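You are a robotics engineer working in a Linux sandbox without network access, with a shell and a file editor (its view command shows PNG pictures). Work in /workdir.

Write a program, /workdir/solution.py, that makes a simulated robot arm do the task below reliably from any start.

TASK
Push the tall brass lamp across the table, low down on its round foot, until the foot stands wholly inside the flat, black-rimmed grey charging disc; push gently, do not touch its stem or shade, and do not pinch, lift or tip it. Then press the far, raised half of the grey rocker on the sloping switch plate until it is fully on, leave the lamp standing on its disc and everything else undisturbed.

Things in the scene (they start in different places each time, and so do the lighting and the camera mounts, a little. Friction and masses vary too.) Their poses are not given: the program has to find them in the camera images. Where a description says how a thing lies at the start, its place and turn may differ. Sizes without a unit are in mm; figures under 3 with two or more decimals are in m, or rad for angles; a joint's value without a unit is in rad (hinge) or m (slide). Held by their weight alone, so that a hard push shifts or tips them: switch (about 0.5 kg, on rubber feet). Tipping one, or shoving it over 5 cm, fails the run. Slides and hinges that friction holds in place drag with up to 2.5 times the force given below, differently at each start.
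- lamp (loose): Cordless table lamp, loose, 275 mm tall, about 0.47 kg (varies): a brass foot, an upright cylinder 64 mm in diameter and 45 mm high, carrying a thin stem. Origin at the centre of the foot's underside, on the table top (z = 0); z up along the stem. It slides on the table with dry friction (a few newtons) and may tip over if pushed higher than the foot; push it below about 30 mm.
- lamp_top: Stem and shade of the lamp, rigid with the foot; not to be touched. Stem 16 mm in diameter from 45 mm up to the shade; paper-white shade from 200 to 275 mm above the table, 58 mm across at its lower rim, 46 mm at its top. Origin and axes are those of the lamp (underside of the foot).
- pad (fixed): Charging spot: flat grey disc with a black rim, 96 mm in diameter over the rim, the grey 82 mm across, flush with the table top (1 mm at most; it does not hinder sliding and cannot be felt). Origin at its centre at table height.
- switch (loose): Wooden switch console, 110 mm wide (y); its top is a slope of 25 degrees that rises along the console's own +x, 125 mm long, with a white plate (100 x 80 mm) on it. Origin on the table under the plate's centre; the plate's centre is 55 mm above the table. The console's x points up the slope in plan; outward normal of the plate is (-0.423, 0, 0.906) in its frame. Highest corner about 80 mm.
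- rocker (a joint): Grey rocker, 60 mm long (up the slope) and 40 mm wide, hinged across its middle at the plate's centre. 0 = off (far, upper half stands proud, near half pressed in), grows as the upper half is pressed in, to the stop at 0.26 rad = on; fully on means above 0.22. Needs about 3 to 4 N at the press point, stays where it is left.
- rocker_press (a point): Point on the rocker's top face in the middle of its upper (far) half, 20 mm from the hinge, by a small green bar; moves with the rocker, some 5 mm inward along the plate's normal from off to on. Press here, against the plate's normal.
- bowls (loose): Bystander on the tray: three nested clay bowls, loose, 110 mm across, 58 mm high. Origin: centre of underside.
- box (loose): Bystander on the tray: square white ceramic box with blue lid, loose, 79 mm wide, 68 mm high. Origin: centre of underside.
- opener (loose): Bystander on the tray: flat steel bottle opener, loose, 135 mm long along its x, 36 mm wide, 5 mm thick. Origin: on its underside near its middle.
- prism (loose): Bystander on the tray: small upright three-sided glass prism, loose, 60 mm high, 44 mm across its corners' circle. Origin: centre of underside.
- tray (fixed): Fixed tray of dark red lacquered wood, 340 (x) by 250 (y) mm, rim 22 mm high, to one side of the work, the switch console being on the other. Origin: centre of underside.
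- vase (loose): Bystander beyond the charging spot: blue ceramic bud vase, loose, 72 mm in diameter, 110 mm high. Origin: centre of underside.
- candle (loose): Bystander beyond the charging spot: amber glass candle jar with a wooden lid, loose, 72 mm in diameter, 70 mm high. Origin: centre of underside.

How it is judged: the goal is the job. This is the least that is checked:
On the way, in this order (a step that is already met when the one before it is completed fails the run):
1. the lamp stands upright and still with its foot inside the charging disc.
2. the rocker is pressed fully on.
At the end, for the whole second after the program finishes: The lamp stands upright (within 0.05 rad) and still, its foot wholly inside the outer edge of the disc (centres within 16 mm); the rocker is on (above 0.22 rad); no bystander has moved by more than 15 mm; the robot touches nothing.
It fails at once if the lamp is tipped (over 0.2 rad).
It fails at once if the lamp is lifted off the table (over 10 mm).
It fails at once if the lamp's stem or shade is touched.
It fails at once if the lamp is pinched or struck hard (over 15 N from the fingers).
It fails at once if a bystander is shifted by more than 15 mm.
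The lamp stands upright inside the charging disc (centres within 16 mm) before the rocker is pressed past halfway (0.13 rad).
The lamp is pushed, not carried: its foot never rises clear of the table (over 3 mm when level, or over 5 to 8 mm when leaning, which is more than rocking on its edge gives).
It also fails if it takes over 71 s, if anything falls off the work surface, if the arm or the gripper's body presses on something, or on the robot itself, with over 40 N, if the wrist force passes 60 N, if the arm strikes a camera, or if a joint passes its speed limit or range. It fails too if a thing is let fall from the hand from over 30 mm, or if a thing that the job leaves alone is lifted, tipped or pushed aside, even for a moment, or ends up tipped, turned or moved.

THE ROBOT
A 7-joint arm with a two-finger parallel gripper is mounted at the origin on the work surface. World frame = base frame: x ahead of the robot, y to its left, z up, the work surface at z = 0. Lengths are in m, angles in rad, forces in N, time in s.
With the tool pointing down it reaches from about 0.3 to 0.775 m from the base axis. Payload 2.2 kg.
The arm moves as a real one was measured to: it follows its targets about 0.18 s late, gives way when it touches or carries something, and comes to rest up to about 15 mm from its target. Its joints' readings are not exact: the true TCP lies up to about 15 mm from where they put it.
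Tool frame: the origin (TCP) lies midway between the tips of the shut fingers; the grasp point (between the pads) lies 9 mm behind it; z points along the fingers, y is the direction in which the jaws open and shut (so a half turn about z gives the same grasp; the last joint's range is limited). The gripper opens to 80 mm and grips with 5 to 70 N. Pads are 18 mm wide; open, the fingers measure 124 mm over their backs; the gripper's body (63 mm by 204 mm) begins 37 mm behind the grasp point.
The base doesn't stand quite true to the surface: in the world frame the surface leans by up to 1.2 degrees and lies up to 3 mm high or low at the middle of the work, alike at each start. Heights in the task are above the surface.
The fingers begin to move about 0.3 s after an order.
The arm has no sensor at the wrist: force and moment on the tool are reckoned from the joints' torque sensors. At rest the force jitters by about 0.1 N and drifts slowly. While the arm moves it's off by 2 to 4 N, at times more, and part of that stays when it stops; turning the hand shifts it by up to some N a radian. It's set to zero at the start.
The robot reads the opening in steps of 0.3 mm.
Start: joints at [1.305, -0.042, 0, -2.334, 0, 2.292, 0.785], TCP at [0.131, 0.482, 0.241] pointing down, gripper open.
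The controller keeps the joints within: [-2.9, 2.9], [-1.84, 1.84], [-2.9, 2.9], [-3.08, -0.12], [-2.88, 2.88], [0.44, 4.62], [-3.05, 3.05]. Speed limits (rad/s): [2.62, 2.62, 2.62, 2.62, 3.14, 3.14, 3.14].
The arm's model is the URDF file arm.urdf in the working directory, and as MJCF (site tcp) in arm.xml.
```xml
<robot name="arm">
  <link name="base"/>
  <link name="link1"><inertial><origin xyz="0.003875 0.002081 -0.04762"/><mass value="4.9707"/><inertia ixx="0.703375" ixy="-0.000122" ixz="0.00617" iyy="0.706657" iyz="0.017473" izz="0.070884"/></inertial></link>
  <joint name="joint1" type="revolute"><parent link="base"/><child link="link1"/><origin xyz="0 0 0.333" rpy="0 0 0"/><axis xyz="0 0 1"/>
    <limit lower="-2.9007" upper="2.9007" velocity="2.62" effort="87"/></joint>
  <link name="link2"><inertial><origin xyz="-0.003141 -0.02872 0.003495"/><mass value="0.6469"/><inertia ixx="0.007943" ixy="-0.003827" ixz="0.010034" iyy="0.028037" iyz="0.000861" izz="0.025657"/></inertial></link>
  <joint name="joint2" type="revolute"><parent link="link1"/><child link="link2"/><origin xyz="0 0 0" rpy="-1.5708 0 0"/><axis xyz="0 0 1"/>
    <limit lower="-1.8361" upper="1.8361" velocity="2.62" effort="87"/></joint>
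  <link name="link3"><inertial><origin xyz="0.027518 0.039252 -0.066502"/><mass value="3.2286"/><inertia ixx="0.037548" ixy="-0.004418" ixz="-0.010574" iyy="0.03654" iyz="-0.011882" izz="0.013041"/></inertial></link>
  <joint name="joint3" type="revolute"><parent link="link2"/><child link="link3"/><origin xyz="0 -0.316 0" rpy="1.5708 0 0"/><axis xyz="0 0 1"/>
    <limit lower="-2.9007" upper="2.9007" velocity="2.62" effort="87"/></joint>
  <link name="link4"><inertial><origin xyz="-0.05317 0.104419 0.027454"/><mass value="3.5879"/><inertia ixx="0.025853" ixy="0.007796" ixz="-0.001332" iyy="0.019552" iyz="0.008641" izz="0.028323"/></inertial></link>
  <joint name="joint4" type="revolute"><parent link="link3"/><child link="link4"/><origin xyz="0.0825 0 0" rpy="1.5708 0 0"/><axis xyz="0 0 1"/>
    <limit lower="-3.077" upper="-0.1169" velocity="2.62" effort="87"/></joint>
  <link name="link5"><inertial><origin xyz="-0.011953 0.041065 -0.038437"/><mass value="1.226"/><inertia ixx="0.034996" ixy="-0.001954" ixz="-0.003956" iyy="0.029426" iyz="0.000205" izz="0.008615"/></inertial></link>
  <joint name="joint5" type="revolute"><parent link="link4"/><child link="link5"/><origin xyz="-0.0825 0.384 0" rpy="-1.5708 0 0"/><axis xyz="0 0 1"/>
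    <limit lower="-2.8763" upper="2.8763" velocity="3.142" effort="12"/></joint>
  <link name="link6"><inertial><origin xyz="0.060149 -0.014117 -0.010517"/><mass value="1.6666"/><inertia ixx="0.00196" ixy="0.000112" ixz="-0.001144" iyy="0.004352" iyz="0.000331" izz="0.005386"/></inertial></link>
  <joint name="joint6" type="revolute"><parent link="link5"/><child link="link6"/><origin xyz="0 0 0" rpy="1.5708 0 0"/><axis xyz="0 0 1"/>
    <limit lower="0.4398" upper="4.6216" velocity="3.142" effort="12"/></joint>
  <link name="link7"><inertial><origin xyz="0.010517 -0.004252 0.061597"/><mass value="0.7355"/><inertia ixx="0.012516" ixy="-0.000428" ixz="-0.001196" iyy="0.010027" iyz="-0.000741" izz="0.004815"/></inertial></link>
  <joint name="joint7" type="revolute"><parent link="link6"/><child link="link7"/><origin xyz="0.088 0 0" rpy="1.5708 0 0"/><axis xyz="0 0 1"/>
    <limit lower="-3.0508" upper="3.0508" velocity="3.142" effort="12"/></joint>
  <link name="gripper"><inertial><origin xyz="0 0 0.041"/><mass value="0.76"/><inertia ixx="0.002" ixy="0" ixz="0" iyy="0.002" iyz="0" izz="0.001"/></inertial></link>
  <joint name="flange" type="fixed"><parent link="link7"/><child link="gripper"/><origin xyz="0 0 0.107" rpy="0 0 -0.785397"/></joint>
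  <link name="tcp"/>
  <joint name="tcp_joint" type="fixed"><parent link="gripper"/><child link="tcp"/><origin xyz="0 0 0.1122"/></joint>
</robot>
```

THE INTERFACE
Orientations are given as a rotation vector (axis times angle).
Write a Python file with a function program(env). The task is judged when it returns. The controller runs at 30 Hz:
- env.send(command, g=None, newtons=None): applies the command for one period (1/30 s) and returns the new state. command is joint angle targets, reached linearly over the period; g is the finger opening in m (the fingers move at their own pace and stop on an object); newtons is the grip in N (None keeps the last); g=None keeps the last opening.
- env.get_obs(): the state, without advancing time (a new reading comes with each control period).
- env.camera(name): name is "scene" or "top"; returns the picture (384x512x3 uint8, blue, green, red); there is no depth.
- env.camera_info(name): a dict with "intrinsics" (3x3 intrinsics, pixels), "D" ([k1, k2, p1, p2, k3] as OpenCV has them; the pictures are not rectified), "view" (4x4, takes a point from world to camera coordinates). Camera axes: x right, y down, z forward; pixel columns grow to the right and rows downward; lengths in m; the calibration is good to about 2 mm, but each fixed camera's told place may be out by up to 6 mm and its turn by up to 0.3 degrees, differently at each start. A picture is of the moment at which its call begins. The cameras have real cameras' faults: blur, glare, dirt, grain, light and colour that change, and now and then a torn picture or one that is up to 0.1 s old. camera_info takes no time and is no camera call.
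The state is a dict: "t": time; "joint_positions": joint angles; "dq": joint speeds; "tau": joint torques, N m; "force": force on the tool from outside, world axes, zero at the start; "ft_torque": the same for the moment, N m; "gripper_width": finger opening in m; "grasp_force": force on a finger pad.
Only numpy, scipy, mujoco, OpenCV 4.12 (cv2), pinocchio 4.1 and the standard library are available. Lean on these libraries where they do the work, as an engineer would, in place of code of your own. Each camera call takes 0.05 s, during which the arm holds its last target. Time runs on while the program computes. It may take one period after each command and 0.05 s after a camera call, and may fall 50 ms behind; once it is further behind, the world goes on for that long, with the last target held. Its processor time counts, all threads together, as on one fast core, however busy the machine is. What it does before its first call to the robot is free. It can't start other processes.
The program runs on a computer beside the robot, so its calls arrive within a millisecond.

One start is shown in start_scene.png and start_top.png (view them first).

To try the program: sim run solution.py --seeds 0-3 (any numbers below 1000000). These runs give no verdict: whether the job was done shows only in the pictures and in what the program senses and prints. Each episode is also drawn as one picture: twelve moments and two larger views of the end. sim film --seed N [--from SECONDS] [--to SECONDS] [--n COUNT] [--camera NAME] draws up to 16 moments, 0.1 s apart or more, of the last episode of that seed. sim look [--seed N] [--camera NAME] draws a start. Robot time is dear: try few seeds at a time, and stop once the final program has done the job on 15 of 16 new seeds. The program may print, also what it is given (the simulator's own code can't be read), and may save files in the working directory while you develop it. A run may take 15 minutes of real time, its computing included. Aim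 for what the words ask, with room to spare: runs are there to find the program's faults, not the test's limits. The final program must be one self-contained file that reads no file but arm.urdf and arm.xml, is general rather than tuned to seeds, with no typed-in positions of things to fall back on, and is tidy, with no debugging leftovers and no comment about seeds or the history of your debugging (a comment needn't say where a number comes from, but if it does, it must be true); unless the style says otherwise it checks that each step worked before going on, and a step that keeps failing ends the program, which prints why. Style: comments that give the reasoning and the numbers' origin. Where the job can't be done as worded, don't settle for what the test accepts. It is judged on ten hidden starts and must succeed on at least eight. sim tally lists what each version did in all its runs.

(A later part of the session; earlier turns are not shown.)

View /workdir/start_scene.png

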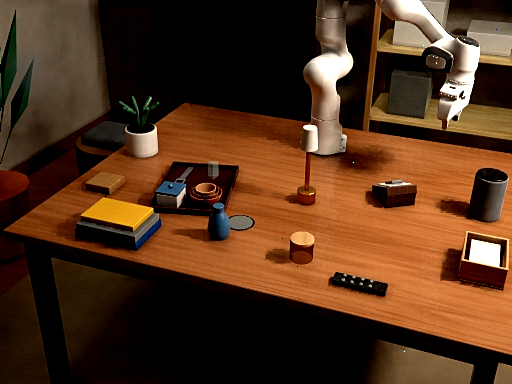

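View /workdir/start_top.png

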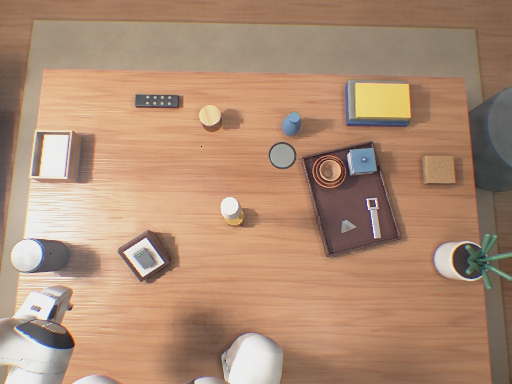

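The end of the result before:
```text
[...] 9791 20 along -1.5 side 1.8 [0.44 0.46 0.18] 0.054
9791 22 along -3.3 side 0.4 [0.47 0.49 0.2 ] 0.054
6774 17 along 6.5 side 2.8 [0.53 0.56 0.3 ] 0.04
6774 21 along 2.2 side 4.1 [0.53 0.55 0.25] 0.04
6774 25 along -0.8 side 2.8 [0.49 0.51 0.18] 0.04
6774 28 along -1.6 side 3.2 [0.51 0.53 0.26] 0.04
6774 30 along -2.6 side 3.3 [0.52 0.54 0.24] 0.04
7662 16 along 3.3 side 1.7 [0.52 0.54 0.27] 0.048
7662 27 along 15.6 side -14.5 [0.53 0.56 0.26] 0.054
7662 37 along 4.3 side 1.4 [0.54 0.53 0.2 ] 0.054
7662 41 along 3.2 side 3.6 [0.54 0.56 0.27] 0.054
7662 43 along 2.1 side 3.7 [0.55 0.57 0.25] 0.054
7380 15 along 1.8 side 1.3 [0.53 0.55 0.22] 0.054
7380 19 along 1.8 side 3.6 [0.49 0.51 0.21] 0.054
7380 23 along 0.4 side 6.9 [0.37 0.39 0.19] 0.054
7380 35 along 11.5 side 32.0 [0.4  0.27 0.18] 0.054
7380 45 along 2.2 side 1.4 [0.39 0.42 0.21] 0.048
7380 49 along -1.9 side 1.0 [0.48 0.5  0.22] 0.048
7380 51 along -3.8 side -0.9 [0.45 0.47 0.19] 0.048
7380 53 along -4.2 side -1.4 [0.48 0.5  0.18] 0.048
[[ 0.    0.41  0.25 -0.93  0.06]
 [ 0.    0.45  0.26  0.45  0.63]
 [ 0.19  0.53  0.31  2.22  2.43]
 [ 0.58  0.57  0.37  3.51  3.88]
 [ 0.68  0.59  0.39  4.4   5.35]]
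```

```bash
cd /workdir; export OMP_NUM_THREADS=1; for k in 0 25 50 75; do python3 dry.py $k $((k+25)) > d$k.log & done; wait; cat d0.log d25.log d50.log d75.log | awk '$3>44 || /stopped/'; for k in 22 28 30 50; do sim run dev.py --seeds $k; done > run.log; grep -v -e drawn -e '^1 run' run.log; python3 rep.py run.log
```

View /workdir/pics/z.png

```text
12 T 55 cpu 4.1 v 1.27 2 2 2 3 2 []
20 T 52 cpu 3.5 v 1.30 1 2 1 2 2 []
28 T 62 cpu 5.4 v 1.29 1 3 3 2 2 []
30 T 51 cpu 3.2 v 1.29 1 2 1 1 1 []
38 T 58 cpu 6.5 v 1.30 1 3 2 2 2 []
45 T 50 cpu 5.6 v 1.29 1 4 2 2 []
58 T 46 cpu 3.9 v 1.29 2 3 1 2 []
62 T 52 cpu 5.0 v 1.28 1 2 2 2 2 []
76 T 60 cpu 6.3 v 1.29 2 3 2 2 2 []
81 T 52 cpu 5.8 v 1.30 1 3 2 2 2 []
83 T 51 cpu 6.4 v 1.29 1 2 2 1 1 []
87 T 49 cpu 4.2 v 1.29 1 3 2 2 []
91 T 51 cpu 3.9 v 1.27 2 3 2 2 2 []
92 T 48 cpu 3.5 v 1.28 1 3 2 2 []
95 T 57 cpu 4.9 v 1.30 2 2 2 2 2 []
seed 22: ran (39.83 s, 0.7 s of it while the program computed)
  peaks (forces smoothed over 0.04 s; joint_speed as a share of its limit): {'wrist_N': 13.19, 'joint_speed': 0.45}
  printed:
    4.9 fingertips corrected by [-0.0084 -0.0027] m
    4.9 pushing 0.116 m, hand heading 0.81, skew 0.63
    11.7 height corrected by -0.0024 m
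    26.4 fingertips corrected by [0.0005 0.0023] m
    26.7 the lamp is 8.8 mm from the disc's centre
    38.0 done: the rocker gave 6.9 mm to its stop
    data/r7662.pkl
seed 28: ran (65.52 s, 1.1 s of it while the program computed)
  peaks (forces smoothed over 0.04 s; joint_speed as a share of its limit): {'wrist_N': 13.01, 'joint_speed': 0.41}
  printed:
    3.9 fingertips corrected by [-0.0084  0.0033] m
    4.3 pushing 0.250 m, hand heading 0.75, skew 0.79
    11.3 height corrected by -0.0030 m
    27.4 pushing 0.185 m, hand heading -1.11, skew 0.79
    52.0 fingertips corrected by [ 0.001  -0.0017] m
    52.3 the lamp is 2.3 mm from the disc's centre
    63.7 done: the rocker gave 5.9 mm to its stop
    data/r7380.pkl
seed 30: ran (53.48 s, 0.62 s of it while the program computed)
  peaks (forces smoothed over 0.04 s; joint_speed as a share of its limit): {'wrist_N': 13.05, 'joint_speed': 0.48}
  printed:
    4.3 fingertips corrected by [-0.0102  0.0017] m
    4.5 pushing 0.040 m, hand heading 0.69, skew 0.00
    11.2 height corrected by -0.0032 m
    19.8 pushing 0.237 m, hand heading 0.99, skew 0.42
    41.2 fingertips corrected by [0.001  0.0026] m
    41.5 the lamp is 14.9 mm from the disc's centre
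    51.7 done: the rocker gave 6.4 mm to its stop
    data/r4400.pkl
seed 50: ran (39.23 s, 0.87 s of it while the program computed)
  peaks (forces smoothed over 0.04 s; joint_speed as a share of its limit): {'wrist_N': 13.24, 'joint_speed': 0.41}
  printed:
    4.6 fingertips corrected by [-0.0104 -0.007 ] m
    4.6 pushing 0.032 m, hand heading 0.40, skew 0.00
    12.0 height corrected by -0.0035 m
    25.5 fingertips corrected by [0.0011 0.0054] m
    25.8 the lamp is 0.8 mm from the disc's centre
    37.4 done: the rocker gave 6.5 mm to its stop
    data/r6930.pkl
22 touch_table 1.1N(2) after_touch_table 1.7N(16) slide_lamp 0.7N(183) after_slide_lamp 0.3N(20) press_rocker 6.4N(96)  
   push z 13..16 gaps {'table0': 27, 'lamp1': 18, 'lamp2': 20, 'tray6': 29, 'box8': 19} moved {'bowls': '0.0', 'box': '0.0', 'prism': '0.1', 'vase': '0.3', 'candle': '1.2'}
28 touch_table 0.8N(2) after_touch_table 1.3N(20) slide_lamp 1.0N(292) after_slide_lamp 0.4N(20) slide_lamp 0.8N(248) after_slide_lamp 0.4N(15) press_rocker 6.5N(81)  
   push z 13..16 gaps {'table0': 23, 'lamp1': 14, 'lamp2': 14, 'switch5': 8, 'vase10': 19} moved {'bowls': '0.3', 'box': '0.5', 'prism': '0.2', 'vase': '0.1', 'candle': '0.2'}
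30 touch_table 1.0N(2) after_touch_table 2.4N(16) slide_lamp 0.9N(75) after_slide_lamp 0.4N(16) slide_lamp 1.1N(291) after_slide_lamp 0.5N(18) press_rocker 6.6N(95)  
   push z 13..15 gaps {'table0': 28, 'lamp1': 19, 'lamp2': 18} moved {'bowls': '0.2', 'box': '0.2', 'prism': '0.2', 'vase': '0.5', 'candle': '0.0'}
50 touch_table 1.1N(3) after_touch_table 1.4N(18) slide_lamp 1.1N(108) after_slide_lamp 0.6N(20) press_rocker 6.5N(87)  
   push z 13..17 gaps {'table0': 28, 'lamp1': 18, 'lamp2': 18} moved {'bowls': '0.0', 'box': '0.2', 'prism': '0.0', 'vase': '2.7', 'candle': '0.0'}
```

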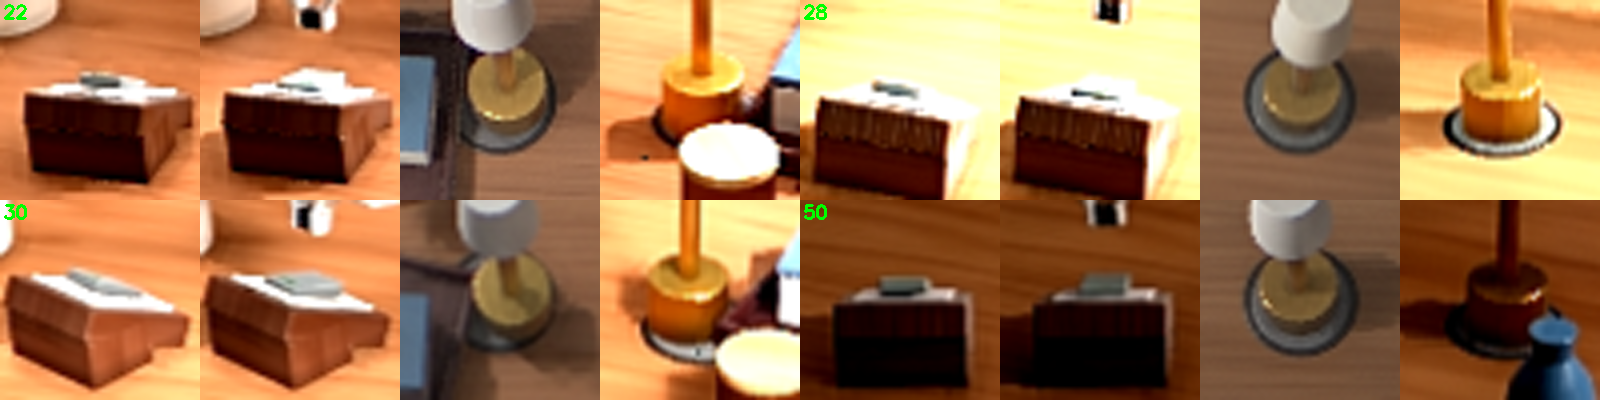

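```bash
cd /workdir; sed -n 1,420p solution.py
```

```bash
cd /workdir; sed -n '421,$p' solution.py; awk 'length>120{print FILENAME": "FNR}' solution.py
```

```text
"""Push the lamp onto its charging disc, then press the rocker on.

1. The top camera finds every thing by matching its known outline.
2. The hand shows its fingertips to the same camera and touches the table. That
   ties the arm's readings to the picture, so the errors of both cancel.
3. The fingers, held 40 to 54 mm apart, form a notch behind the 64 mm foot. A round
   foot slides off a single finger but stays centred in a notch, and the fingers
   never close on it. The hand leans back to stay clear of stem and shade.
4. The shut fingers press the rocker along the plate's normal, under force watch.

Lengths are in m, angles in rad, forces in N.
"""
import functools
import itertools
from collections import deque, namedtuple

import cv2
import mujoco
import numpy as np
from scipy.optimize import minimize
from scipy.sparse.csgraph import dijkstra
from scipy.spatial.distance import cdist
from scipy.spatial.transform import Rotation

# Sizes from the task description.
FOOT_R, FOOT_H, STEM_R = 0.032, 0.045, 0.008
SHADE_TOP_R, SHADE_RIM_R, SHADE_LOW, LAMP_H = 0.023, 0.029, 0.200, 0.275
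PAD_R, PAD_GREY_R = 0.048, 0.041
SLOPE, PLATE_H = np.radians(25), 0.055
TIP_HALF = 0.009  # half the width of a finger pad
DT = 1 / 30
UP = np.array([0.0, 0.0, 1.0])

# The rocker's face above the plate's centre; not given, so estimated by touch.
ROCKER_TOP = 0.011

# TCP height for pushing: the leaning tips touch the foot at 18 mm, well under the
# 30 mm at which it may tip, and clear the table by 9 mm.
PUSH_Z = 0.014
HOVER_Z = 0.070  # free moves end here, with the tips 20 mm higher than the foot
LOOK_OPENING = 0.040  # finger opening when they are shown to the camera
# Shares of the wanted gaps (see Cell): good enough to stop searching, and too tight to move at all.
AMPLE, LEAST_ROOM = 0.85, 0.3
SIDE_LIMIT = 0.38  # freely chosen poses keep within this y, away from clutter at the table's ends

# Ways to hold the hand for a push, the preferred first.
# skew: the hand's heading less the lamp's course; turning the 204 mm body gets it past things.
# opening: the pads meet the foot asin(opening / 64 mm) to either side, which is 39, 49 or 58
#   degrees; the notch holds the foot as long as the skew is well below that.
# tilt: keeps the gripper's body about 20 mm from the stem, and grows as the foot sits deeper.
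# run_up: the gap behind the foot at which the fingers come down.
Stance = namedtuple("Stance", "skew opening tilt run_up")
STANCES = [Stance(np.radians(skew), opening, np.radians(tilt), run_up)
           for skews, holds in (((0, 12, -12, 24, -24), ((0.040, 30, 0.025), (0.040, 27, 0.015))),
                                ((36, -36), ((0.048, 32, 0.016),)),
                                ((45, -45), ((0.054, 36, 0.016),)))
           for skew in skews for opening, tilt, run_up in holds]

# One straight push: where it ends, the hand's heading, its stance, and the joints at the hover before it.
Leg = namedtuple("Leg", "end heading stance hover")


class Failure(Exception):
    """A step that cannot be done; its text says why."""


def direction(heading):
    return np.array([np.cos(heading), np.sin(heading), 0.0])


def on_table(pose):
    return np.array([pose[0], pose[1], 0.0])


def leaning(heading, tilt):
    """Tool orientation: jaws level, fingers `tilt` from straight down towards `heading`."""
    return Rotation.from_euler("ZYX", [heading, -tilt, np.pi]).as_matrix()


# ---------------------------------------------------------------- vision

class Picture:
    """An undistorted view from the top camera, reduced to three colour cues."""

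    def __init__(self, env):
        info = env.camera_info("top")
        self.matrix = (info["intrinsics"] @ info["view"][:3]).astype(np.float32)
        self.eye = np.linalg.inv(info["view"])[:3, 3]
        # A trimmed mean of five frames drops a torn or stale one and calms the grain.
        frames = np.array([env.camera("top") for _ in range(5)], np.float32)
        image = (frames.sum(axis=0) - frames.min(axis=0) - frames.max(axis=0)) / 3
        image = cv2.GaussianBlur(cv2.undistort(image, info["intrinsics"], info["D"]), (0, 0), 0.7)
        # Steps in log colour do not depend on the light's strength or tint. The
        # divisors are the size of step that counts as half a full edge.
        b, g, r = cv2.split(np.log(image + 10))
        self.cues = {"bright": g / 0.25, "blue": (b - r) / 0.15, "yellow": (2 * g - b - r) / 0.15}

    def project(self, points):
        h = points.astype(np.float32) @ self.matrix[:, :3].T + self.matrix[:, 3]
        return h[..., :2] / h[..., 2:]

    def read(self, cue, pixels):
        return cv2.remap(self.cues[cue], pixels, None, cv2.INTER_LINEAR, borderMode=cv2.BORDER_REPLICATE)

    def hide(self, points):
        """Blank the convex hull of `points`, so that it counts neither for nor against an outline."""
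        hull = cv2.convexHull(self.project(points).round().astype(np.int32))
        for image in self.cues.values():
            cv2.fillConvexPoly(image, hull, np.nan)


# An outline is a pair of arrays: points on an edge and their outward normals.

def circle(radius, z, n=32):
    normals = np.array([direction(a) for a in np.arange(n) * 2 * np.pi / n])
    return radius * normals + z * UP, normals


def polygon(corners, per_side):
    sides = np.roll(corners, -1, axis=0) - corners
    steps = np.linspace(0, 1, per_side + 2)[1:-1, None, None]
    normals = np.cross(sides, UP) / np.linalg.norm(sides, axis=1, keepdims=True)
    return (corners + steps * sides).reshape(-1, 3), np.tile(normals, (per_side, 1))


def rectangle(length, width, z, per_side=6):
    signs = np.array([[1, 1, 1], [-1, 1, 1], [-1, -1, 1], [1, -1, 1]])
    return polygon(signs * [length / 2, width / 2, z], per_side)


def on_slope(outline):
    turn = Rotation.from_euler("y", -SLOPE)
    return turn.apply(outline[0]) + PLATE_H * UP, turn.apply(outline[1])


# A shape is a list of outlines, each with the cues that are higher (+1) or
# lower (-1) inside it than outside. Against the orange table, grey and white are "blue".
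SHADE = [(circle(SHADE_TOP_R, LAMP_H), {"bright": 1, "blue": 1})]
FOOT = [(circle(FOOT_R, FOOT_H), {"bright": 1, "yellow": 1})]
PAD = [(circle(PAD_R, 0), {"bright": -1, "blue": 1}), (circle(PAD_GREY_R, 0), {"bright": 1})]
PLATE = [(on_slope(rectangle(0.100, 0.080, 0)), {"bright": 1})]
ROCKER = [(on_slope(rectangle(0.060, 0.040, ROCKER_TOP)), {"bright": -1})]
TRAY = [(rectangle(0.340, 0.250, 0.022, 10), {"blue": 1, "yellow": -1})]  # by colour: its shadow is as dark
BOWLS = [(circle(0.055, 0.060), {"bright": 1, "blue": -1})]
BOX = [(rectangle(0.079, 0.079, 0.060), {"bright": 1, "blue": 1})]
OPENER = [(rectangle(0.135, 0.024, 0.010), {"bright": 1})]
PRISM = [(polygon(circle(0.022, 0.062, 3)[0], 6), {"bright": 1, "yellow": 1})]
VASE = [(circle(0.036, 0.040), {"blue": 1})]
CANDLE = [(circle(0.036, 0.070), {"bright": 1, "yellow": 1})]


def finger_shape(rotation, z, opening):
    """Edges of the white fingers, seen from the tool's +x side.

    Measured in pictures: the black pad is 8 mm thick, the whole tip 14.5 mm, and
    the body's edge lies 21 mm off the axis where it begins, 46 mm behind the tips.
    """
    half, depths = opening / 2, np.linspace(-0.014, -0.002, 5)
    edges = [[(0.004, half + 0.008, d, 0, -1, 0) for d in depths],
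             [(0.004, half + 0.0145, d, 0, 1, 0) for d in depths],
             [(TIP_HALF, half + y, 0, 0, 0, 1) for y in (0.010, 0.0125)],
             [(0.021, y, -0.046, 0, 0, 1) for y in (0.005, 0.055, 0.065, 0.075)]]
    edges = [np.r_[edge, np.multiply(edge, [1, -1, 1, 1, -1, 1])] for edge in edges]
    return [((e[:, :3] @ rotation.T + z * UP, e[:, 3:] @ rotation.T), {"bright": 1}) for e in edges]


def place(points, poses):
    """World positions, (poses, points, 3), of a thing's points at each pose (x, y, yaw)."""
    cos, sin = np.cos(poses[:, 2:]), np.sin(poses[:, 2:])
    x, y, z = points.T
    return np.stack([poses[:, :1] + cos * x - sin * y, poses[:, 1:2] + sin * x + cos * y, z + 0 * cos], axis=-1)


def match(picture, shape, poses, reach):
    """Score each pose, -1 to 1, by the steps in the cues from `reach` outside to `reach` inside."""
    poses = np.atleast_2d(poses).astype(np.float32)
    scores = []
    for (points, normals), cues in shape:
        inner, outer = (picture.project(place((points + d * normals).astype(np.float32), poses))
                        for d in (-reach, reach))
        for cue, sign in cues.items():
            step = sign * (picture.read(cue, inner) - picture.read(cue, outer))
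            # Saturating makes a whole faint outline beat a piece of a strong one.
            # Hidden points are left out of the mean, but a mere scrap cannot score in full.
            visible = np.maximum(np.isfinite(step).sum(axis=1), 0.4 * len(points))
            scores.append(np.nansum(step / (1 + np.abs(step)), axis=1) / visible)
    return np.mean(scores, axis=0)


def grid(centre, half, step, yaws_deg=(0,)):
    axes = [c + np.arange(-h, h + step / 2, step) for c, h in zip(centre, np.broadcast_to(half, 2))]
    return np.stack(np.meshgrid(*axes, np.radians(yaws_deg)), axis=-1).reshape(-1, 3)


def clear_of(poses, *circles):
    for centre, radius in circles:
        poses = poses[np.linalg.norm(poses[:, :2] - centre[:2], axis=1) > radius]
    return poses


def find(picture, name, shape, poses, reach=0.005, least=0.2):
    """The best of `poses`, refined to a fraction of a pixel (one pixel is about 3.3 mm)."""
    parts = np.array_split(poses, len(poses) // 4000 + 1)
    start = poses[np.concatenate([match(picture, shape, part, reach) for part in parts]).argmax()]
    scale = np.diag([0.003, 0.003, 0.05])[:3 if np.ptp(poses[:, 2]) else 2]
    simplex = np.r_[np.zeros((1, len(scale))), np.eye(len(scale))]
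    fit = minimize(lambda u: -match(picture, shape, start + u @ scale, 0.0035)[0], simplex[0],
                   method="Nelder-Mead", options={"initial_simplex": simplex, "xatol": 0.05, "fatol": 0.001})
    if -fit.fun < least:
        raise Failure(f"cannot see the {name} (match {-fit.fun:.2f}, {least} needed)")
    return start + fit.x @ scale


def survey(picture):
    """Poses (x, y, yaw) of all things. The searches span what the arm can reach ahead of it."""
    seen = {}
    lamp = find(picture, "lamp", SHADE + FOOT, grid((0.55, 0), (0.25, 0.30), 0.005), least=0.3)
    seen["lamp"] = find(picture, "lamp's foot", FOOT, grid(lamp, 0.004, 0.002), least=0.1)
    seen["shade"] = find(picture, "lamp's shade", SHADE, grid(lamp, 0.004, 0.002))
    # The lamp can hide two thirds of the disc's rim.
    for rings in (((FOOT_R, 0), (FOOT_R, FOOT_H)), ((SHADE_RIM_R, SHADE_LOW), (SHADE_TOP_R, LAMP_H))):
        picture.hide(place(np.concatenate([circle(*ring)[0] for ring in rings]), lamp[None])[0])
    seen["pad"] = find(picture, "charging disc", PAD, grid((0.55, 0), (0.25, 0.30), 0.004), reach=0.004, least=0.25)
    # The rocker tells the plate from other white things, but its shadow would bias the fit.
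    switch = find(picture, "switch", PLATE + ROCKER, grid((0.5, 0), (0.27, 0.55), 0.008, range(-60, 61, 15)),
                  reach=0.007, least=0.3)
    seen["switch"] = find(picture, "switch plate", PLATE, grid(switch, 0.002, 0.002, np.degrees(switch[2]) + [-2, 2]))

    # The rest are only to be avoided, and for that a faint match is better than none.
    other_side = (0.5, -0.35 * np.sign(seen["switch"][1]))
    tray = seen["tray"] = find(picture, "tray", TRAY, grid(other_side, 0.22, 0.01, range(-45, 46, 5)),
                               reach=0.008, least=0.1)

    def on_tray(border, yaws_deg, *taken):
        poses = grid((0, 0), (0.170 - border, 0.125 - border), 0.005, yaws_deg)
        poses[:, :2] = place(poses, tray[None])[0, :, :2]
        return clear_of(poses, *taken)

    bowls = seen["bowls"] = find(picture, "bowls", BOWLS, on_tray(0.045, [0]), least=0.1)
    box = seen["box"] = find(picture, "box", BOX, on_tray(0.035, range(0, 90, 15)), least=0.1)
    # The opener is too flat to matter, but its corners would pass for the prism.
    opener = find(picture, "opener", OPENER, on_tray(0.025, range(0, 180, 10), (bowls, 0.08), (box, 0.08)), least=0)
    picture.hide(place(rectangle(0.160, 0.050, 0.010)[0], opener[None])[0])
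    seen["prism"] = find(picture, "prism", PRISM, on_tray(0.02, range(0, 120, 20), (bowls, 0.07), (box, 0.07)),
                         least=0)
    beyond = clear_of(grid((seen["pad"][0] + 0.15, 0), (0.15, 0.35), 0.005),
                      (lamp, 0.06), (seen["pad"], 0.07), (seen["switch"], 0.08), (bowls, 0.08), (box, 0.08))
    seen["vase"] = find(picture, "vase", VASE, beyond, least=0.1)
    seen["candle"] = find(picture, "candle", CANDLE, beyond, least=0.1)
    return seen


def find_lamp(env, near, lean):
    """The lamp's origin, within 25 mm of `near`; `lean` is how far its top is seen off its foot.

    The shade's top alone could be taken for its lower rim, so the foot, the top and
    the side of the rim that faces the camera all have to fit.
    """
    def look():
        picture = Picture(env)
        (top, top_normals), top_cues = SHADE[0]
        rim, rim_normals = circle(SHADE_RIM_R, SHADE_LOW)
        facing = rim_normals @ (picture.eye - near) > 0
        shape = FOOT + [((top + lean, top_normals), top_cues),
                        ((rim[facing] + lean * SHADE_LOW / LAMP_H, rim_normals[facing]), {"blue": 1})]
        return on_table(find(picture, "lamp", shape, grid(near, 0.025, 0.0025), least=0.25))

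    return retry(look)


def retry(step, tries=3):
    """Run a step that ends in a Failure again, with new pictures, before giving up."""
    for _ in range(tries - 1):
        try:
            return step()
        except Failure as why:
            print(f"trying again: {why}")
    return step()


# ---------------------------------------------------------------- kinematics and clearance

def block(low, high):
    """Points about 10 mm apart on the faces of a block, as balls (x, y, z, radius 0)."""
    axes = [np.linspace(a, b, round((b - a) / 0.01) + 1) for a, b in zip(low, high)]
    points = np.stack(np.meshgrid(*axes, [0]), axis=-1).reshape(-1, 4)
    return points[((points[:, :3] == low) | (points[:, :3] == high)).any(axis=1)]


def capsule(a, b, radius):
    return np.linspace([*a, radius], [*b, radius], 8)


@functools.cache
def hand_balls(opening):
    """The fingers, and the rest of the hand and wrist, in the tool frame.

    Fingers and body have the task's sizes; the tips, the wrist and its knob are from pictures.
    """
    tips, backs = opening / 2 + 0.0145, opening / 2 + 0.022
    fingers = np.r_[block((-TIP_HALF, -tips, -0.018), (TIP_HALF, tips, 0)),
                    block((-0.0105, -backs, -0.046), (0.0105, backs, -0.026))]
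    return fingers, np.r_[block((-0.0315, -0.102, -0.112), (0.0315, 0.102, -0.046)),
                          capsule((0, 0, -0.142), (0, 0, -0.262), 0.052),
                          capsule((0, 0, -0.140), (0, 0.06, -0.140), 0.033)]


def move_time(span):
    """Duration of a minimum-jerk joint move at 1.3 rad/s (half the limit) and 1.8 rad/s^2 at most."""
    return np.maximum(1.875 * span / 1.3, np.sqrt(5.77 * span / 1.8))


class Cell:
    """The arm and the things around it, in the frame of the top camera's pictures.

    The arm is a set of balls and each thing an upright solid, so gaps have a closed
    form. (mj_geomDistance at times gives zero for blocks that are well apart.)
    """

    # The controller's joint limits, less room for the servo's corrections.
    LOW = np.array([-2.9, -1.84, -2.9, -3.08, -2.88, 0.44, -3.05]) + 0.05
    HIGH = np.array([2.9, 1.84, 2.9, -0.12, 2.88, 4.62, 3.05]) - 0.05

    FOREARM = np.r_[capsule((0, 0, 0), (0, 0.07, 0), 0.058), capsule((0, 0.07, 0), (0, 0, -0.26), 0.060)]  # on link 5

    # Name, half length, half width, radius, bottom, top, and the gap wanted: small for the
    # fixed tray, larger for loose things. Those on the tray are allowed 10 mm for its floor.
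    SOLIDS = [("table", 2, 2, 0, -1, 0, 0.015),
              ("lamp", 0, 0, FOOT_R, 0, FOOT_H, 0.012),
              ("lamp", 0, 0, STEM_R, FOOT_H, SHADE_LOW, 0.018),
              ("lamp", 0, 0, SHADE_RIM_R, SHADE_LOW, LAMP_H, 0.025),
              ("base", 0, 0, 0.075, 0, 0.400, 0.015),
              ("switch", 0.062, 0.055, 0, 0, 0.080, 0.020),
              ("tray", 0.170, 0.125, 0, 0, 0.022, 0.008),
              ("bowls", 0, 0, 0.055, 0, 0.068, 0.020),
              ("box", 0.040, 0.040, 0.002, 0, 0.078, 0.020),
              ("prism", 0, 0, 0.022, 0, 0.070, 0.020),
              ("vase", 0, 0, 0.036, 0, 0.110, 0.020),
              ("candle", 0, 0, 0.036, 0, 0.070, 0.020)]

    def __init__(self, seen):
        self.model = mujoco.MjModel.from_xml_path("arm.xml")
        self.data = mujoco.MjData(self.model)
        self.poses = dict(seen, table=np.zeros(3), base=np.zeros(3))
        self.sizes = np.array([solid[1:-1] for solid in self.SOLIDS]).T[..., None]
        self.wanted = np.array([solid[-1] for solid in self.SOLIDS])

    @property
    def lamp(self):
        return on_table(self.poses["lamp"])

    @lamp.setter
    def lamp(self, pose):
        self.poses["lamp"] = on_table(pose)

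    def shift_arm(self, error):
        """Move the modelled arm by what its true TCP was found to differ from the modelled one."""
        self.model.body("link1").pos += error

    def tcp(self, q):
        self.data.qpos[:] = q
        mujoco.mj_kinematics(self.model, self.data)
        return self.data.site_xpos[0].copy(), self.data.site_xmat[0].reshape(3, 3).copy()

    def solve(self, position, rotation, q=None):
        """Joint angles for a TCP pose, or None if it is out of reach.

        Given `q`, it is the nearest solution. Otherwise the spare freedom keeps joints 3
        and 5 small: with the hand leaning, joint 6 is near pi, where the wrist could flip.
        """
        pull = 0.1 if q is None else 0.0
        if q is None:
            q = np.array([np.arctan2(position[1], position[0]), 0.4, 0, -2.3, 0, 3.0, np.pi / 4])
        weight = np.array([100, 100, 100, 30, 30, 30])
        jacobian = np.zeros((6, 7))
        for _ in range(40):
            p, r = self.tcp(q)
            mujoco.mj_comPos(self.model, self.data)
            mujoco.mj_jacSite(self.model, self.data, jacobian[:3], jacobian[3:], 0)
            error = weight * np.r_[position - p, Rotation.from_matrix(rotation @ r.T).as_rotvec()]
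            step = np.linalg.lstsq(np.r_[weight[:, None] * jacobian, pull * np.eye(7)[[2, 4]], 0.03 * np.eye(7)],
                                   np.r_[error, -pull * q[[2, 4]], np.zeros(7)], rcond=None)[0]
            size = np.abs(step).max()
            q = np.clip(q + step * 0.3 / max(size, 0.3), self.LOW, self.HIGH)
            if size < 1e-4:
                break
        return q if np.abs(error).max() < 0.2 else None

    def gaps(self, balls, position=0, rotation=np.eye(3)):
        """The least distance from each solid to some balls, which are given in a frame of that pose."""
        x, y, z = (balls[:, :3] @ rotation.T + position).T
        x0, y0, yaw = np.array([self.poses[solid[0]] for solid in self.SOLIDS]).T[..., None]
        half_length, half_width, radius, bottom, top = self.sizes
        along = np.abs(np.cos(yaw) * (x - x0) + np.sin(yaw) * (y - y0)) - half_length
        across = np.abs(np.cos(yaw) * (y - y0) - np.sin(yaw) * (x - x0)) - half_width
        level = np.sqrt(along.clip(0) ** 2 + across.clip(0) ** 2) - radius
        height = np.maximum(bottom - z, z - top)
        return (np.sqrt(level.clip(0) ** 2 + height.clip(0) ** 2) - balls[:, 3]).min(axis=1)

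    def foot_gap(self, *spots):
        """The gap from the lamp's foot, at any of the spots, to the tray or, less 12 mm, to loose things."""
        gaps = self.gaps(np.c_[spots, np.full(len(spots), FOOT_R)])
        return min(gap - (0 if name == "tray" else 0.012)
                   for gap, (name, *_) in zip(gaps, self.SOLIDS) if name not in ("table", "lamp"))

    def hand_room(self, position, rotation, notch=None):
        """The hand's tightest gap as a share of the gap wanted there: 1 is ample, 0 is contact.

        `notch` is the opening during a push, when the fingers may touch the table and the foot.
        """
        fingers, rest = (self.gaps(balls, position, rotation) for balls in hand_balls(notch or STANCES[-1].opening))
        if notch:
            fingers[:2] = np.inf
        return (np.minimum(fingers, rest) / self.wanted).min()

    def room(self, q, notch=None):
        """As hand_room, for hand and forearm at the joint angles `q`."""
        hand, link = self.hand_room(*self.tcp(q), notch), self.data.body("link5")
        return min(hand, (self.gaps(self.FOREARM, link.xpos, link.xmat.reshape(3, 3)) / self.wanted).min())
```

```text
    def route(self, start, goal):
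        """Waypoints of the quickest clear chain of joint-space moves from `start` to `goal`."""
        # Fast moves stray more, so they get half as much room again, if their ends have it.
        wanted = np.clip(0.9 * min(self.room(start), self.room(goal)), LEAST_ROOM, 1.5)

        @functools.cache
        def clear(a, b):
            count = int(np.abs(nodes[b] - nodes[a]).max() / 0.03) + 2
            poses = np.linspace(nodes[a], nodes[b], count)
            return all(self.room(q) >= wanted for q in (*poses[::6], *poses))  # a coarse pass fails sooner

        nodes = [start, goal]
        if clear(0, 1):
            return [goal]
        vias = []
        for q in (start, (start + goal) / 2, goal):
            # The direct move bent back or upwards...
            p, r = self.tcp(q)
            bearing, heading = np.arctan2(p[1], p[0]), np.arctan2(r[1, 0], r[0, 0])
            vias += [self.solve(p - back * direction(heading) + up * UP, rotation, q)
                     for back, up, rotation in ((0.07, 0.04, r), (0, 0.10, r), (0.12, 0.12, leaning(heading, 0)))]
            # ...or swung aside, tucked in by the base, or taken over the lamp.
            vias += [q + turn * np.eye(7)[0] for turn in (0.5, -0.5)]
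            vias += [self.solve(radius * direction(bearing + turn) + z * UP, leaning(bearing + turn, tilt))
                     for radius, z, tilt in ((0.33, 0.12, 0.1), (0.32, 0.25, 0), (0.48, 0.38, 0.5))
                     for turn in (0, 0.5, -0.5)]
        nodes += [q for q in vias if q is not None and abs(self.tcp(q)[0][1]) < SIDE_LIMIT and self.room(q) >= wanted]
        cost = move_time(cdist(nodes, nodes, "chebyshev"))
        # Checking a move is the slow part, so only those on the quickest chain are checked.
        while True:
            _, towards_goal = dijkstra(cost, indices=1, return_predecessors=True)
            if towards_goal[0] < 0:
                raise Failure("no clear route for the arm")
            chain = [0]
            while chain[-1] != 1:
                chain.append(towards_goal[chain[-1]])
            blocked = next((move for move in itertools.pairwise(chain) if not clear(*move)), None)
            if blocked is None:
                return [nodes[i] for i in chain[1:]]
            cost[blocked] = cost[blocked[::-1]] = np.inf


# ---------------------------------------------------------------- motion

class Arm:
    """Follows paths closely by closing an outer loop round the arm's own soft controller.

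    Left alone, friction keeps each joint about 0.02 rad, or 7 mm at the fingertips, from its
    target. The loop asks the arm to be where the path was DELAY periods ago: trying to beat
    the arm's lag makes it ring. The gains were tuned on a model fitted to recorded moves.
    """

    DELAY = 4
    GAIN, INTEGRAL_GAIN = 0.8, 2.5
    PER_SPEED, PER_ACCELERATION, FRICTION = 0.045, 0.005, 0.010

    def __init__(self, env, cell):
        self.env, self.cell = env, cell
        self.state = env.get_obs()
        self.q = np.array(self.state["joint_positions"])
        self.path = deque([self.q] * (self.DELAY + 1), maxlen=self.DELAY + 1)
        self.trim = np.zeros(7)
        self.opening = None

    def position(self):
        return self.cell.tcp(self.state["joint_positions"])[0]

    def step(self, q):
        error = self.path[0] - self.state["joint_positions"]
        self.trim = np.clip(self.trim + self.INTEGRAL_GAIN * DT * error, -0.08, 0.08)
        speed = (q - self.q) / DT
        acceleration = (q - 2 * self.q + self.path[-2]) / DT ** 2
        command = (q + self.PER_SPEED * speed + self.PER_ACCELERATION * acceleration
                   + self.FRICTION * np.tanh(speed / 0.02) + self.GAIN * error + self.trim)
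        self.state = self.env.send(np.clip(command, Cell.LOW - 0.03, Cell.HIGH + 0.03), self.opening)
        self.q = q
        self.path.append(q)

    def settle(self):
        """Wait until the TCP has kept within 0.3 mm for 0.2 s; returns the force then felt, as a zero."""
        positions, forces = deque(maxlen=6), deque(maxlen=6)
        for tick in range(60):
            self.step(self.q)
            positions.append(self.position())
            forces.append(self.state["force"])
            if tick >= 8 and np.ptp(positions, axis=0).max() < 0.0003:
                break
        return np.mean(forces, axis=0)

    def travel(self, goal):
        """A free move on a checked route, then settle()."""
        if goal is None:
            raise Failure("the place is out of the arm's reach")
        for q in self.cell.route(self.q, goal):
            start, ticks = self.q, int(move_time(np.abs(q - self.q).max()) / DT) + 1
            for s in np.arange(1, ticks + 1) / ticks:
                self.step(start + (q - start) * s ** 3 * (10 - 15 * s + 6 * s * s))
                # Turning the hand alone was seen to shift the reckoned force by up to 12 N.
                if self.state["grasp_force"] > 3 or np.linalg.norm(self.state["force"]) > 30:
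                    raise Failure("the arm met something in a free move")
        return self.settle()

    def line(self, goal, speed, stop=None):
        """Move the TCP straight to `goal`; returns True if `stop()` ended the move early."""
        start, rotation = self.cell.tcp(self.q)
        # A pulse of constant speed, smoothed over 0.6 s so that nothing is jolted.
        pace = np.convolve(np.ones(int(np.linalg.norm(goal - start) / speed / DT) + 1), np.hanning(18))
        for s in np.cumsum(pace) / pace.sum():
            q = self.cell.solve(start + s * (goal - start), rotation, self.q)
            if q is None or np.abs(q - self.q).max() > 1.5 * DT:
                raise Failure("the arm cannot follow a straight move")
            self.step(q)
            if stop and stop():
                return True
        return False

    def descend(self, goal, speed, zero):
        """A straight move down that should meet nothing."""
        start = self.position()
        if self.line(goal, speed, self.feels(zero, -UP, 4)):
            self.line(start, speed)
            raise Failure("the hand met something on its way down")

    def feels(self, zero, axis, newtons):
        """A stop condition for line(): the fingers meet `newtons` when moving along `axis`.

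        The two pads share the load and read it cleanly. The force reckoned from the joints
        is off by up to 4 N in motion, so it only serves as a guard with that much allowance.
        """
        return lambda: (2 * self.state["grasp_force"] > newtons
                        or (zero - self.state["force"]) @ axis > newtons + 4)


# ---------------------------------------------------------------- the job

def calibrate(env, arm, backdrop, near, height, off_lamp=0.0):
    """Show the fingertips to the top camera, at least `off_lamp` from the lamp, and correct x and y.

    The error was seen to change by some 5 mm across the table, hence `near` the place of work.
    """
    cell = arm.cell
    # From 0.5 m out, joints 4 and 6 have the range to hold the fingers nearly level.
    spots = [np.array([x, y, height]) for x, y, _ in clear_of(grid(near, 0.24, 0.03), (cell.lamp, off_lamp))
             if 0.5 < np.hypot(x, y) < 0.66 and abs(y) < SIDE_LIMIT]
    patch = grid((0, 0), 0.045, 0.01)

    def cost(spot):
        """Near is good, and so is plain table behind the fingers."""
        pixels = backdrop.project(spot + patch[None])
        clutter = sum(np.std(backdrop.read(cue, pixels)) for cue in ("bright", "blue"))
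        return np.linalg.norm(spot[:2] - near[:2]) + 0.15 * np.nan_to_num(clutter, nan=10)

    for spot in sorted(spots, key=cost):
        # At 55 degrees to the line of sight, 30 mm of finger shows past the gripper's body.
        sight = (spot - backdrop.eye) / np.linalg.norm(spot - backdrop.eye)
        jaws = np.cross(sight, on_table(spot))
        jaws /= np.linalg.norm(jaws)
        axis = Rotation.from_rotvec(np.radians(55) * jaws).apply(sight)
        q = cell.solve(spot, np.c_[np.cross(jaws, axis), jaws, axis])
        if q is not None and cell.room(q) >= 1.5:
            break
    else:
        raise Failure("no free place to show the fingers to the camera")
    arm.opening = LOOK_OPENING
    arm.travel(q)

    def look():
        picture = Picture(env)
        before, arm.state = arm.position(), env.get_obs()
        position, rotation = cell.tcp(arm.state["joint_positions"])
        if np.linalg.norm(position - before) > 0.001:
            raise Failure("the hand moved during the picture")
        shape = finger_shape(rotation, position[2], arm.state["gripper_width"])
        # Arm and camera together can be out by 15 + 12 mm.
        found = find(picture, "fingers", shape, grid(position, 0.03, 0.002), reach=0.003, least=0.35)
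        return on_table(found - position)

    error = retry(look)
    cell.shift_arm(error)
    print(f"fingertips corrected by {error[:2].round(4)} m")


def notch_offset(heading, stance):
    """From the lamp's origin to the TCP when the foot rests against both fingers."""
    depth = np.sqrt(FOOT_R ** 2 - (stance.opening / 2) ** 2) + TIP_HALF * np.cos(stance.tilt)
    return PUSH_Z * UP - depth * direction(heading)


def resting_place(cell, pad):
    """The disc's centre or, where the tray overlaps the disc, the nearest spot that clears the tray."""
    # The foot is wholly inside the disc up to 16 mm off centre. A graze of the fixed tray
    # does no harm, so 4 mm of gap will do, and the last of it is given up to stay inside.
    spots = [spot for spot in grid(pad, 0.014, 0.001) if np.linalg.norm(spot - pad) < 0.014]
    best = max(spots, key=lambda spot: 2 * min(cell.foot_gap(spot), 0.004) - np.linalg.norm(spot - pad))
    if cell.foot_gap(best) < -0.004:
        raise Failure("the tray covers so much of the disc that the foot cannot stand inside it")
    return best


def plan_leg(cell, start, end, floor):
    """The first stance with ample room for a straight push, or else the roomiest: (room, Leg).

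    Returns (floor, None) if none leaves more room than `floor`.
    """
    spots = np.linspace(start, end, 12)
    if cell.foot_gap(*spots) < min(0.008, cell.foot_gap(start, end) - 0.001):
        return floor, None
    course = np.arctan2(*(end - start)[1::-1])
    lamp, best = cell.lamp, None
    for stance in STANCES:
        heading = course + stance.skew
        offset, rotation = notch_offset(heading, stance), leaning(heading, stance.tilt)
        behind = on_table(start + offset) - stance.run_up * direction(heading)
        # Pairs of the lamp's place and the TCP's: the descent, then the stroke.
        path = [(start, behind + z * UP) for z in (HOVER_Z, 0.035, 0.008)] + [(p, p + offset) for p in spots]
        # The hand alone is quick to check, and rules out most stances.
        for cell.lamp, position in path[2::4] + path[-1:]:
            if cell.hand_room(position, rotation, stance.opening) <= floor:
                break
        else:
            cell.lamp = start
            q = hover = cell.solve(path[0][1], rotation)
            room = 1.0
            for cell.lamp, position in path:
                q = None if q is None else cell.solve(position, rotation, q)
                room = 0.0 if q is None else min(room, cell.room(q, stance.opening))
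                if room <= floor:
                    break
            else:
                floor, best = room, Leg(end, heading, stance, hover)
        if floor >= AMPLE:
            break
    cell.lamp = lamp
    return floor, best


def plan_push(cell, goal):
    """One straight leg to the goal or, if there is no room for that, two round a corner."""
    lamp = cell.lamp
    room, leg = plan_leg(cell, lamp, goal, LEAST_ROOM / 0.9)
    legs = [leg] if leg else None
    course = np.arctan2(*(goal - lamp)[1::-1])
    corners = [lamp + length * direction(course + np.radians(turn))
               for turn in range(-66, 67, 12) for length in (0.04, 0.08, 0.13, 0.19, 0.25)]
    for corner in sorted(corners, key=lambda p: np.linalg.norm(p - lamp) + np.linalg.norm(goal - p)):
        if room >= AMPLE:
            break
        first_room, first = plan_leg(cell, lamp, corner, room)
        second_room, second = plan_leg(cell, corner, goal, room) if first else (0, None)
        if second:
            room, legs = min(first_room, second_room), [first, second]
    if legs is None:
        raise Failure("no room for the hand behind the lamp")
    return legs


def touch_table(arm, tilt, zero):
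    """Feel for the table straight below and correct the arm's z."""
    spot = on_table(arm.cell.tcp(arm.q)[0])
    # The height may be out by 15 mm for the arm and 3 mm for the table, either way.
    arm.descend(spot + 0.028 * UP, 0.05, zero)
    if not arm.line(spot - 0.020 * UP, 0.015, arm.feels(zero, -UP, 1.5)):
        raise Failure("cannot feel the table")
    error = TIP_HALF * np.sin(tilt) - arm.position()[2]
    arm.cell.shift_arm(error * UP)
    print(f"height corrected by {error:.4f} m")


def slide_lamp(env, arm, leg, lean, approach):
    """Seat the foot in the notch and push it to the leg's end, looking between strokes.

    The last `approach` of the way is a slow stroke of its own. Returns whether it got there.
    """
    cell = arm.cell
    offset, ahead = notch_offset(leg.heading, leg.stance), direction(leg.heading)
    # Sliding takes a few N; 15 N counts as a blow.
    jammed = arm.feels(arm.settle(), ahead, 9)
    goal, speed = cell.lamp + offset + 0.005 * ahead, 0.025
    for _ in range(8):
        if arm.line(goal, speed, jammed):
            cell.lamp = arm.position() - offset
            print("the lamp resists too much")
            return False
        arm.settle()
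        notch = on_table(arm.position() - offset)
        cell.lamp = find_lamp(env, notch, lean)
        left = leg.end - cell.lamp
        if np.linalg.norm(cell.lamp - notch) > 0.012:
            print("the lamp is not in the notch")
            return False
        if left @ direction(leg.heading - leg.stance.skew) < 0.004:
            return True
        distance = np.linalg.norm(left)
        stroke, speed = (distance, 0.02) if distance < approach + 0.01 else (min(distance - approach, 0.12), 0.04)
        goal = notch + offset + left * stroke / distance
    return False


def push_lamp(env, arm, goal, lean):
    """One try at bringing the lamp to `goal`; ends with the hand drawn back and raised."""
    cell = arm.cell
    legs = plan_push(cell, goal)
    for leg in legs:
        heading, stance = leg.heading, leg.stance
        print(f"pushing {np.linalg.norm(leg.end - cell.lamp):.3f} m, hand heading {heading:.2f}, skew {stance.skew:.2f}")
        run_up = stance.run_up * direction(heading)
        start = cell.lamp + notch_offset(heading, stance) - run_up
        arm.opening = stance.opening
        zero = arm.travel(cell.solve(on_table(start) + HOVER_Z * UP, leaning(heading, stance.tilt), leg.hover))
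        if leg is legs[0]:
            touch_table(arm, stance.tilt, zero)
            arm.line(start, 0.04)
        else:
            arm.descend(start, 0.04, zero)
        # An overshoot of the disc cannot be pulled back, so it is approached with care.
        arrived = slide_lamp(env, arm, leg, lean, approach=0.015 if leg is legs[-1] else 0)
        back = cell.tcp(arm.q)[0] - run_up
        arm.line(back, 0.04)
        arm.line(on_table(back) + HOVER_Z * UP, 0.06)
        if not arrived:
            return


def press_rocker(arm, switch):
    """Press the rocker's far half to its stop and withdraw; returns how far it gave way."""
    slope = Rotation.from_euler("ZY", [switch[2], -SLOPE])
    normal = slope.apply(UP)
    # The face slopes by 25 +- 7.5 degrees. Leaning less than that, the tips touch with their
    # far edge throughout, so the lever stays long. That edge is aimed 3 mm past the press
    # point: too far out still works, as the flat of the tips then bears on the rocker's end.
    rotation = leaning(switch[2], np.radians(12))
    target = on_table(switch) + PLATE_H * UP + slope.apply([0.023, 0, ROCKER_TOP]) - TIP_HALF * rotation[:, 0]
    hover = target + 0.050 * normal
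    arm.opening = 0.0
    zero = arm.travel(arm.cell.solve(hover, rotation))
    # The table's lean can put the rocker 10 mm higher or lower here than by the lamp.
    arm.line(target + 0.020 * normal, 0.04)
    sunk = 0.0
    if arm.line(target - 0.020 * normal, 0.010, arm.feels(zero, -normal, 0.5)):
        first_touch, free_trim = arm.position(), arm.trim
        # The rocker drags with at most 2.5 x 4 = 10 N, so 12 N means its stop.
        if arm.line(first_touch - 0.020 * normal, 0.005, arm.feels(zero, -normal, 12)):
            sunk = (first_touch - arm.position()) @ normal
        # Shedding what the loop built up while pressing lets the tips lift off without dragging.
        arm.trim = free_trim
    arm.line(hover, 0.04)
    arm.settle()
    return sunk


def do_job(env):
    def first_look():
        picture = Picture(env)
        return picture, survey(picture)

    backdrop, seen = retry(first_look)
    pad, switch = on_table(seen["pad"]), seen["switch"]
    # The table leans a little, so the shade is not seen quite above the foot.
    lean = on_table(seen["shade"] - seen["lamp"])
    cell = Cell(seen)
    arm = Arm(env, cell)

    def calibrate_by_switch():
        # Far enough from the lamp for the camera to see all of it meanwhile.
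        calibrate(env, arm, backdrop, switch, 0.20, off_lamp=0.23)

    goal = resting_place(cell, pad)
    # Of the 16 mm allowed, 6 are kept in hand unless the tray has taken them.
    tolerance = np.clip(np.linalg.norm(goal - pad) + 0.005, 0.010, 0.015)
    calibrate(env, arm, backdrop, cell.lamp, LAMP_H + 0.08)
    for _ in range(3):
        push_lamp(env, arm, goal, lean)
        error = np.linalg.norm(cell.lamp - pad)
        if error < tolerance:
            calibrate_by_switch()
            cell.lamp = find_lamp(env, cell.lamp, lean)
            error = np.linalg.norm(cell.lamp - pad)
        print(f"the lamp is {error * 1000:.1f} mm from the disc's centre")
        if error < tolerance:
            break
    else:
        raise Failure("the lamp will not come to rest inside the disc")

    # The whole stroke of 0.26 rad is 6 mm where the tips bear, and 4.5 mm if they are 6 mm
    # short of their aim. Less than that before the stop means that they missed.
    sunk = press_rocker(arm, switch)
    if sunk < 0.0045:
        print(f"the rocker gave only {sunk * 1000:.1f} mm, trying again")
        calibrate_by_switch()
        sunk += press_rocker(arm, switch)
    if sunk < 0.0045:
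        raise Failure("the rocker was not felt to go fully on")
    print(f"done: the rocker gave {sunk * 1000:.1f} mm to its stop")


def program(env):
    try:
        do_job(env)
    except Failure as why:
        print(f"stopped: {why}")
solution.py: 725
```

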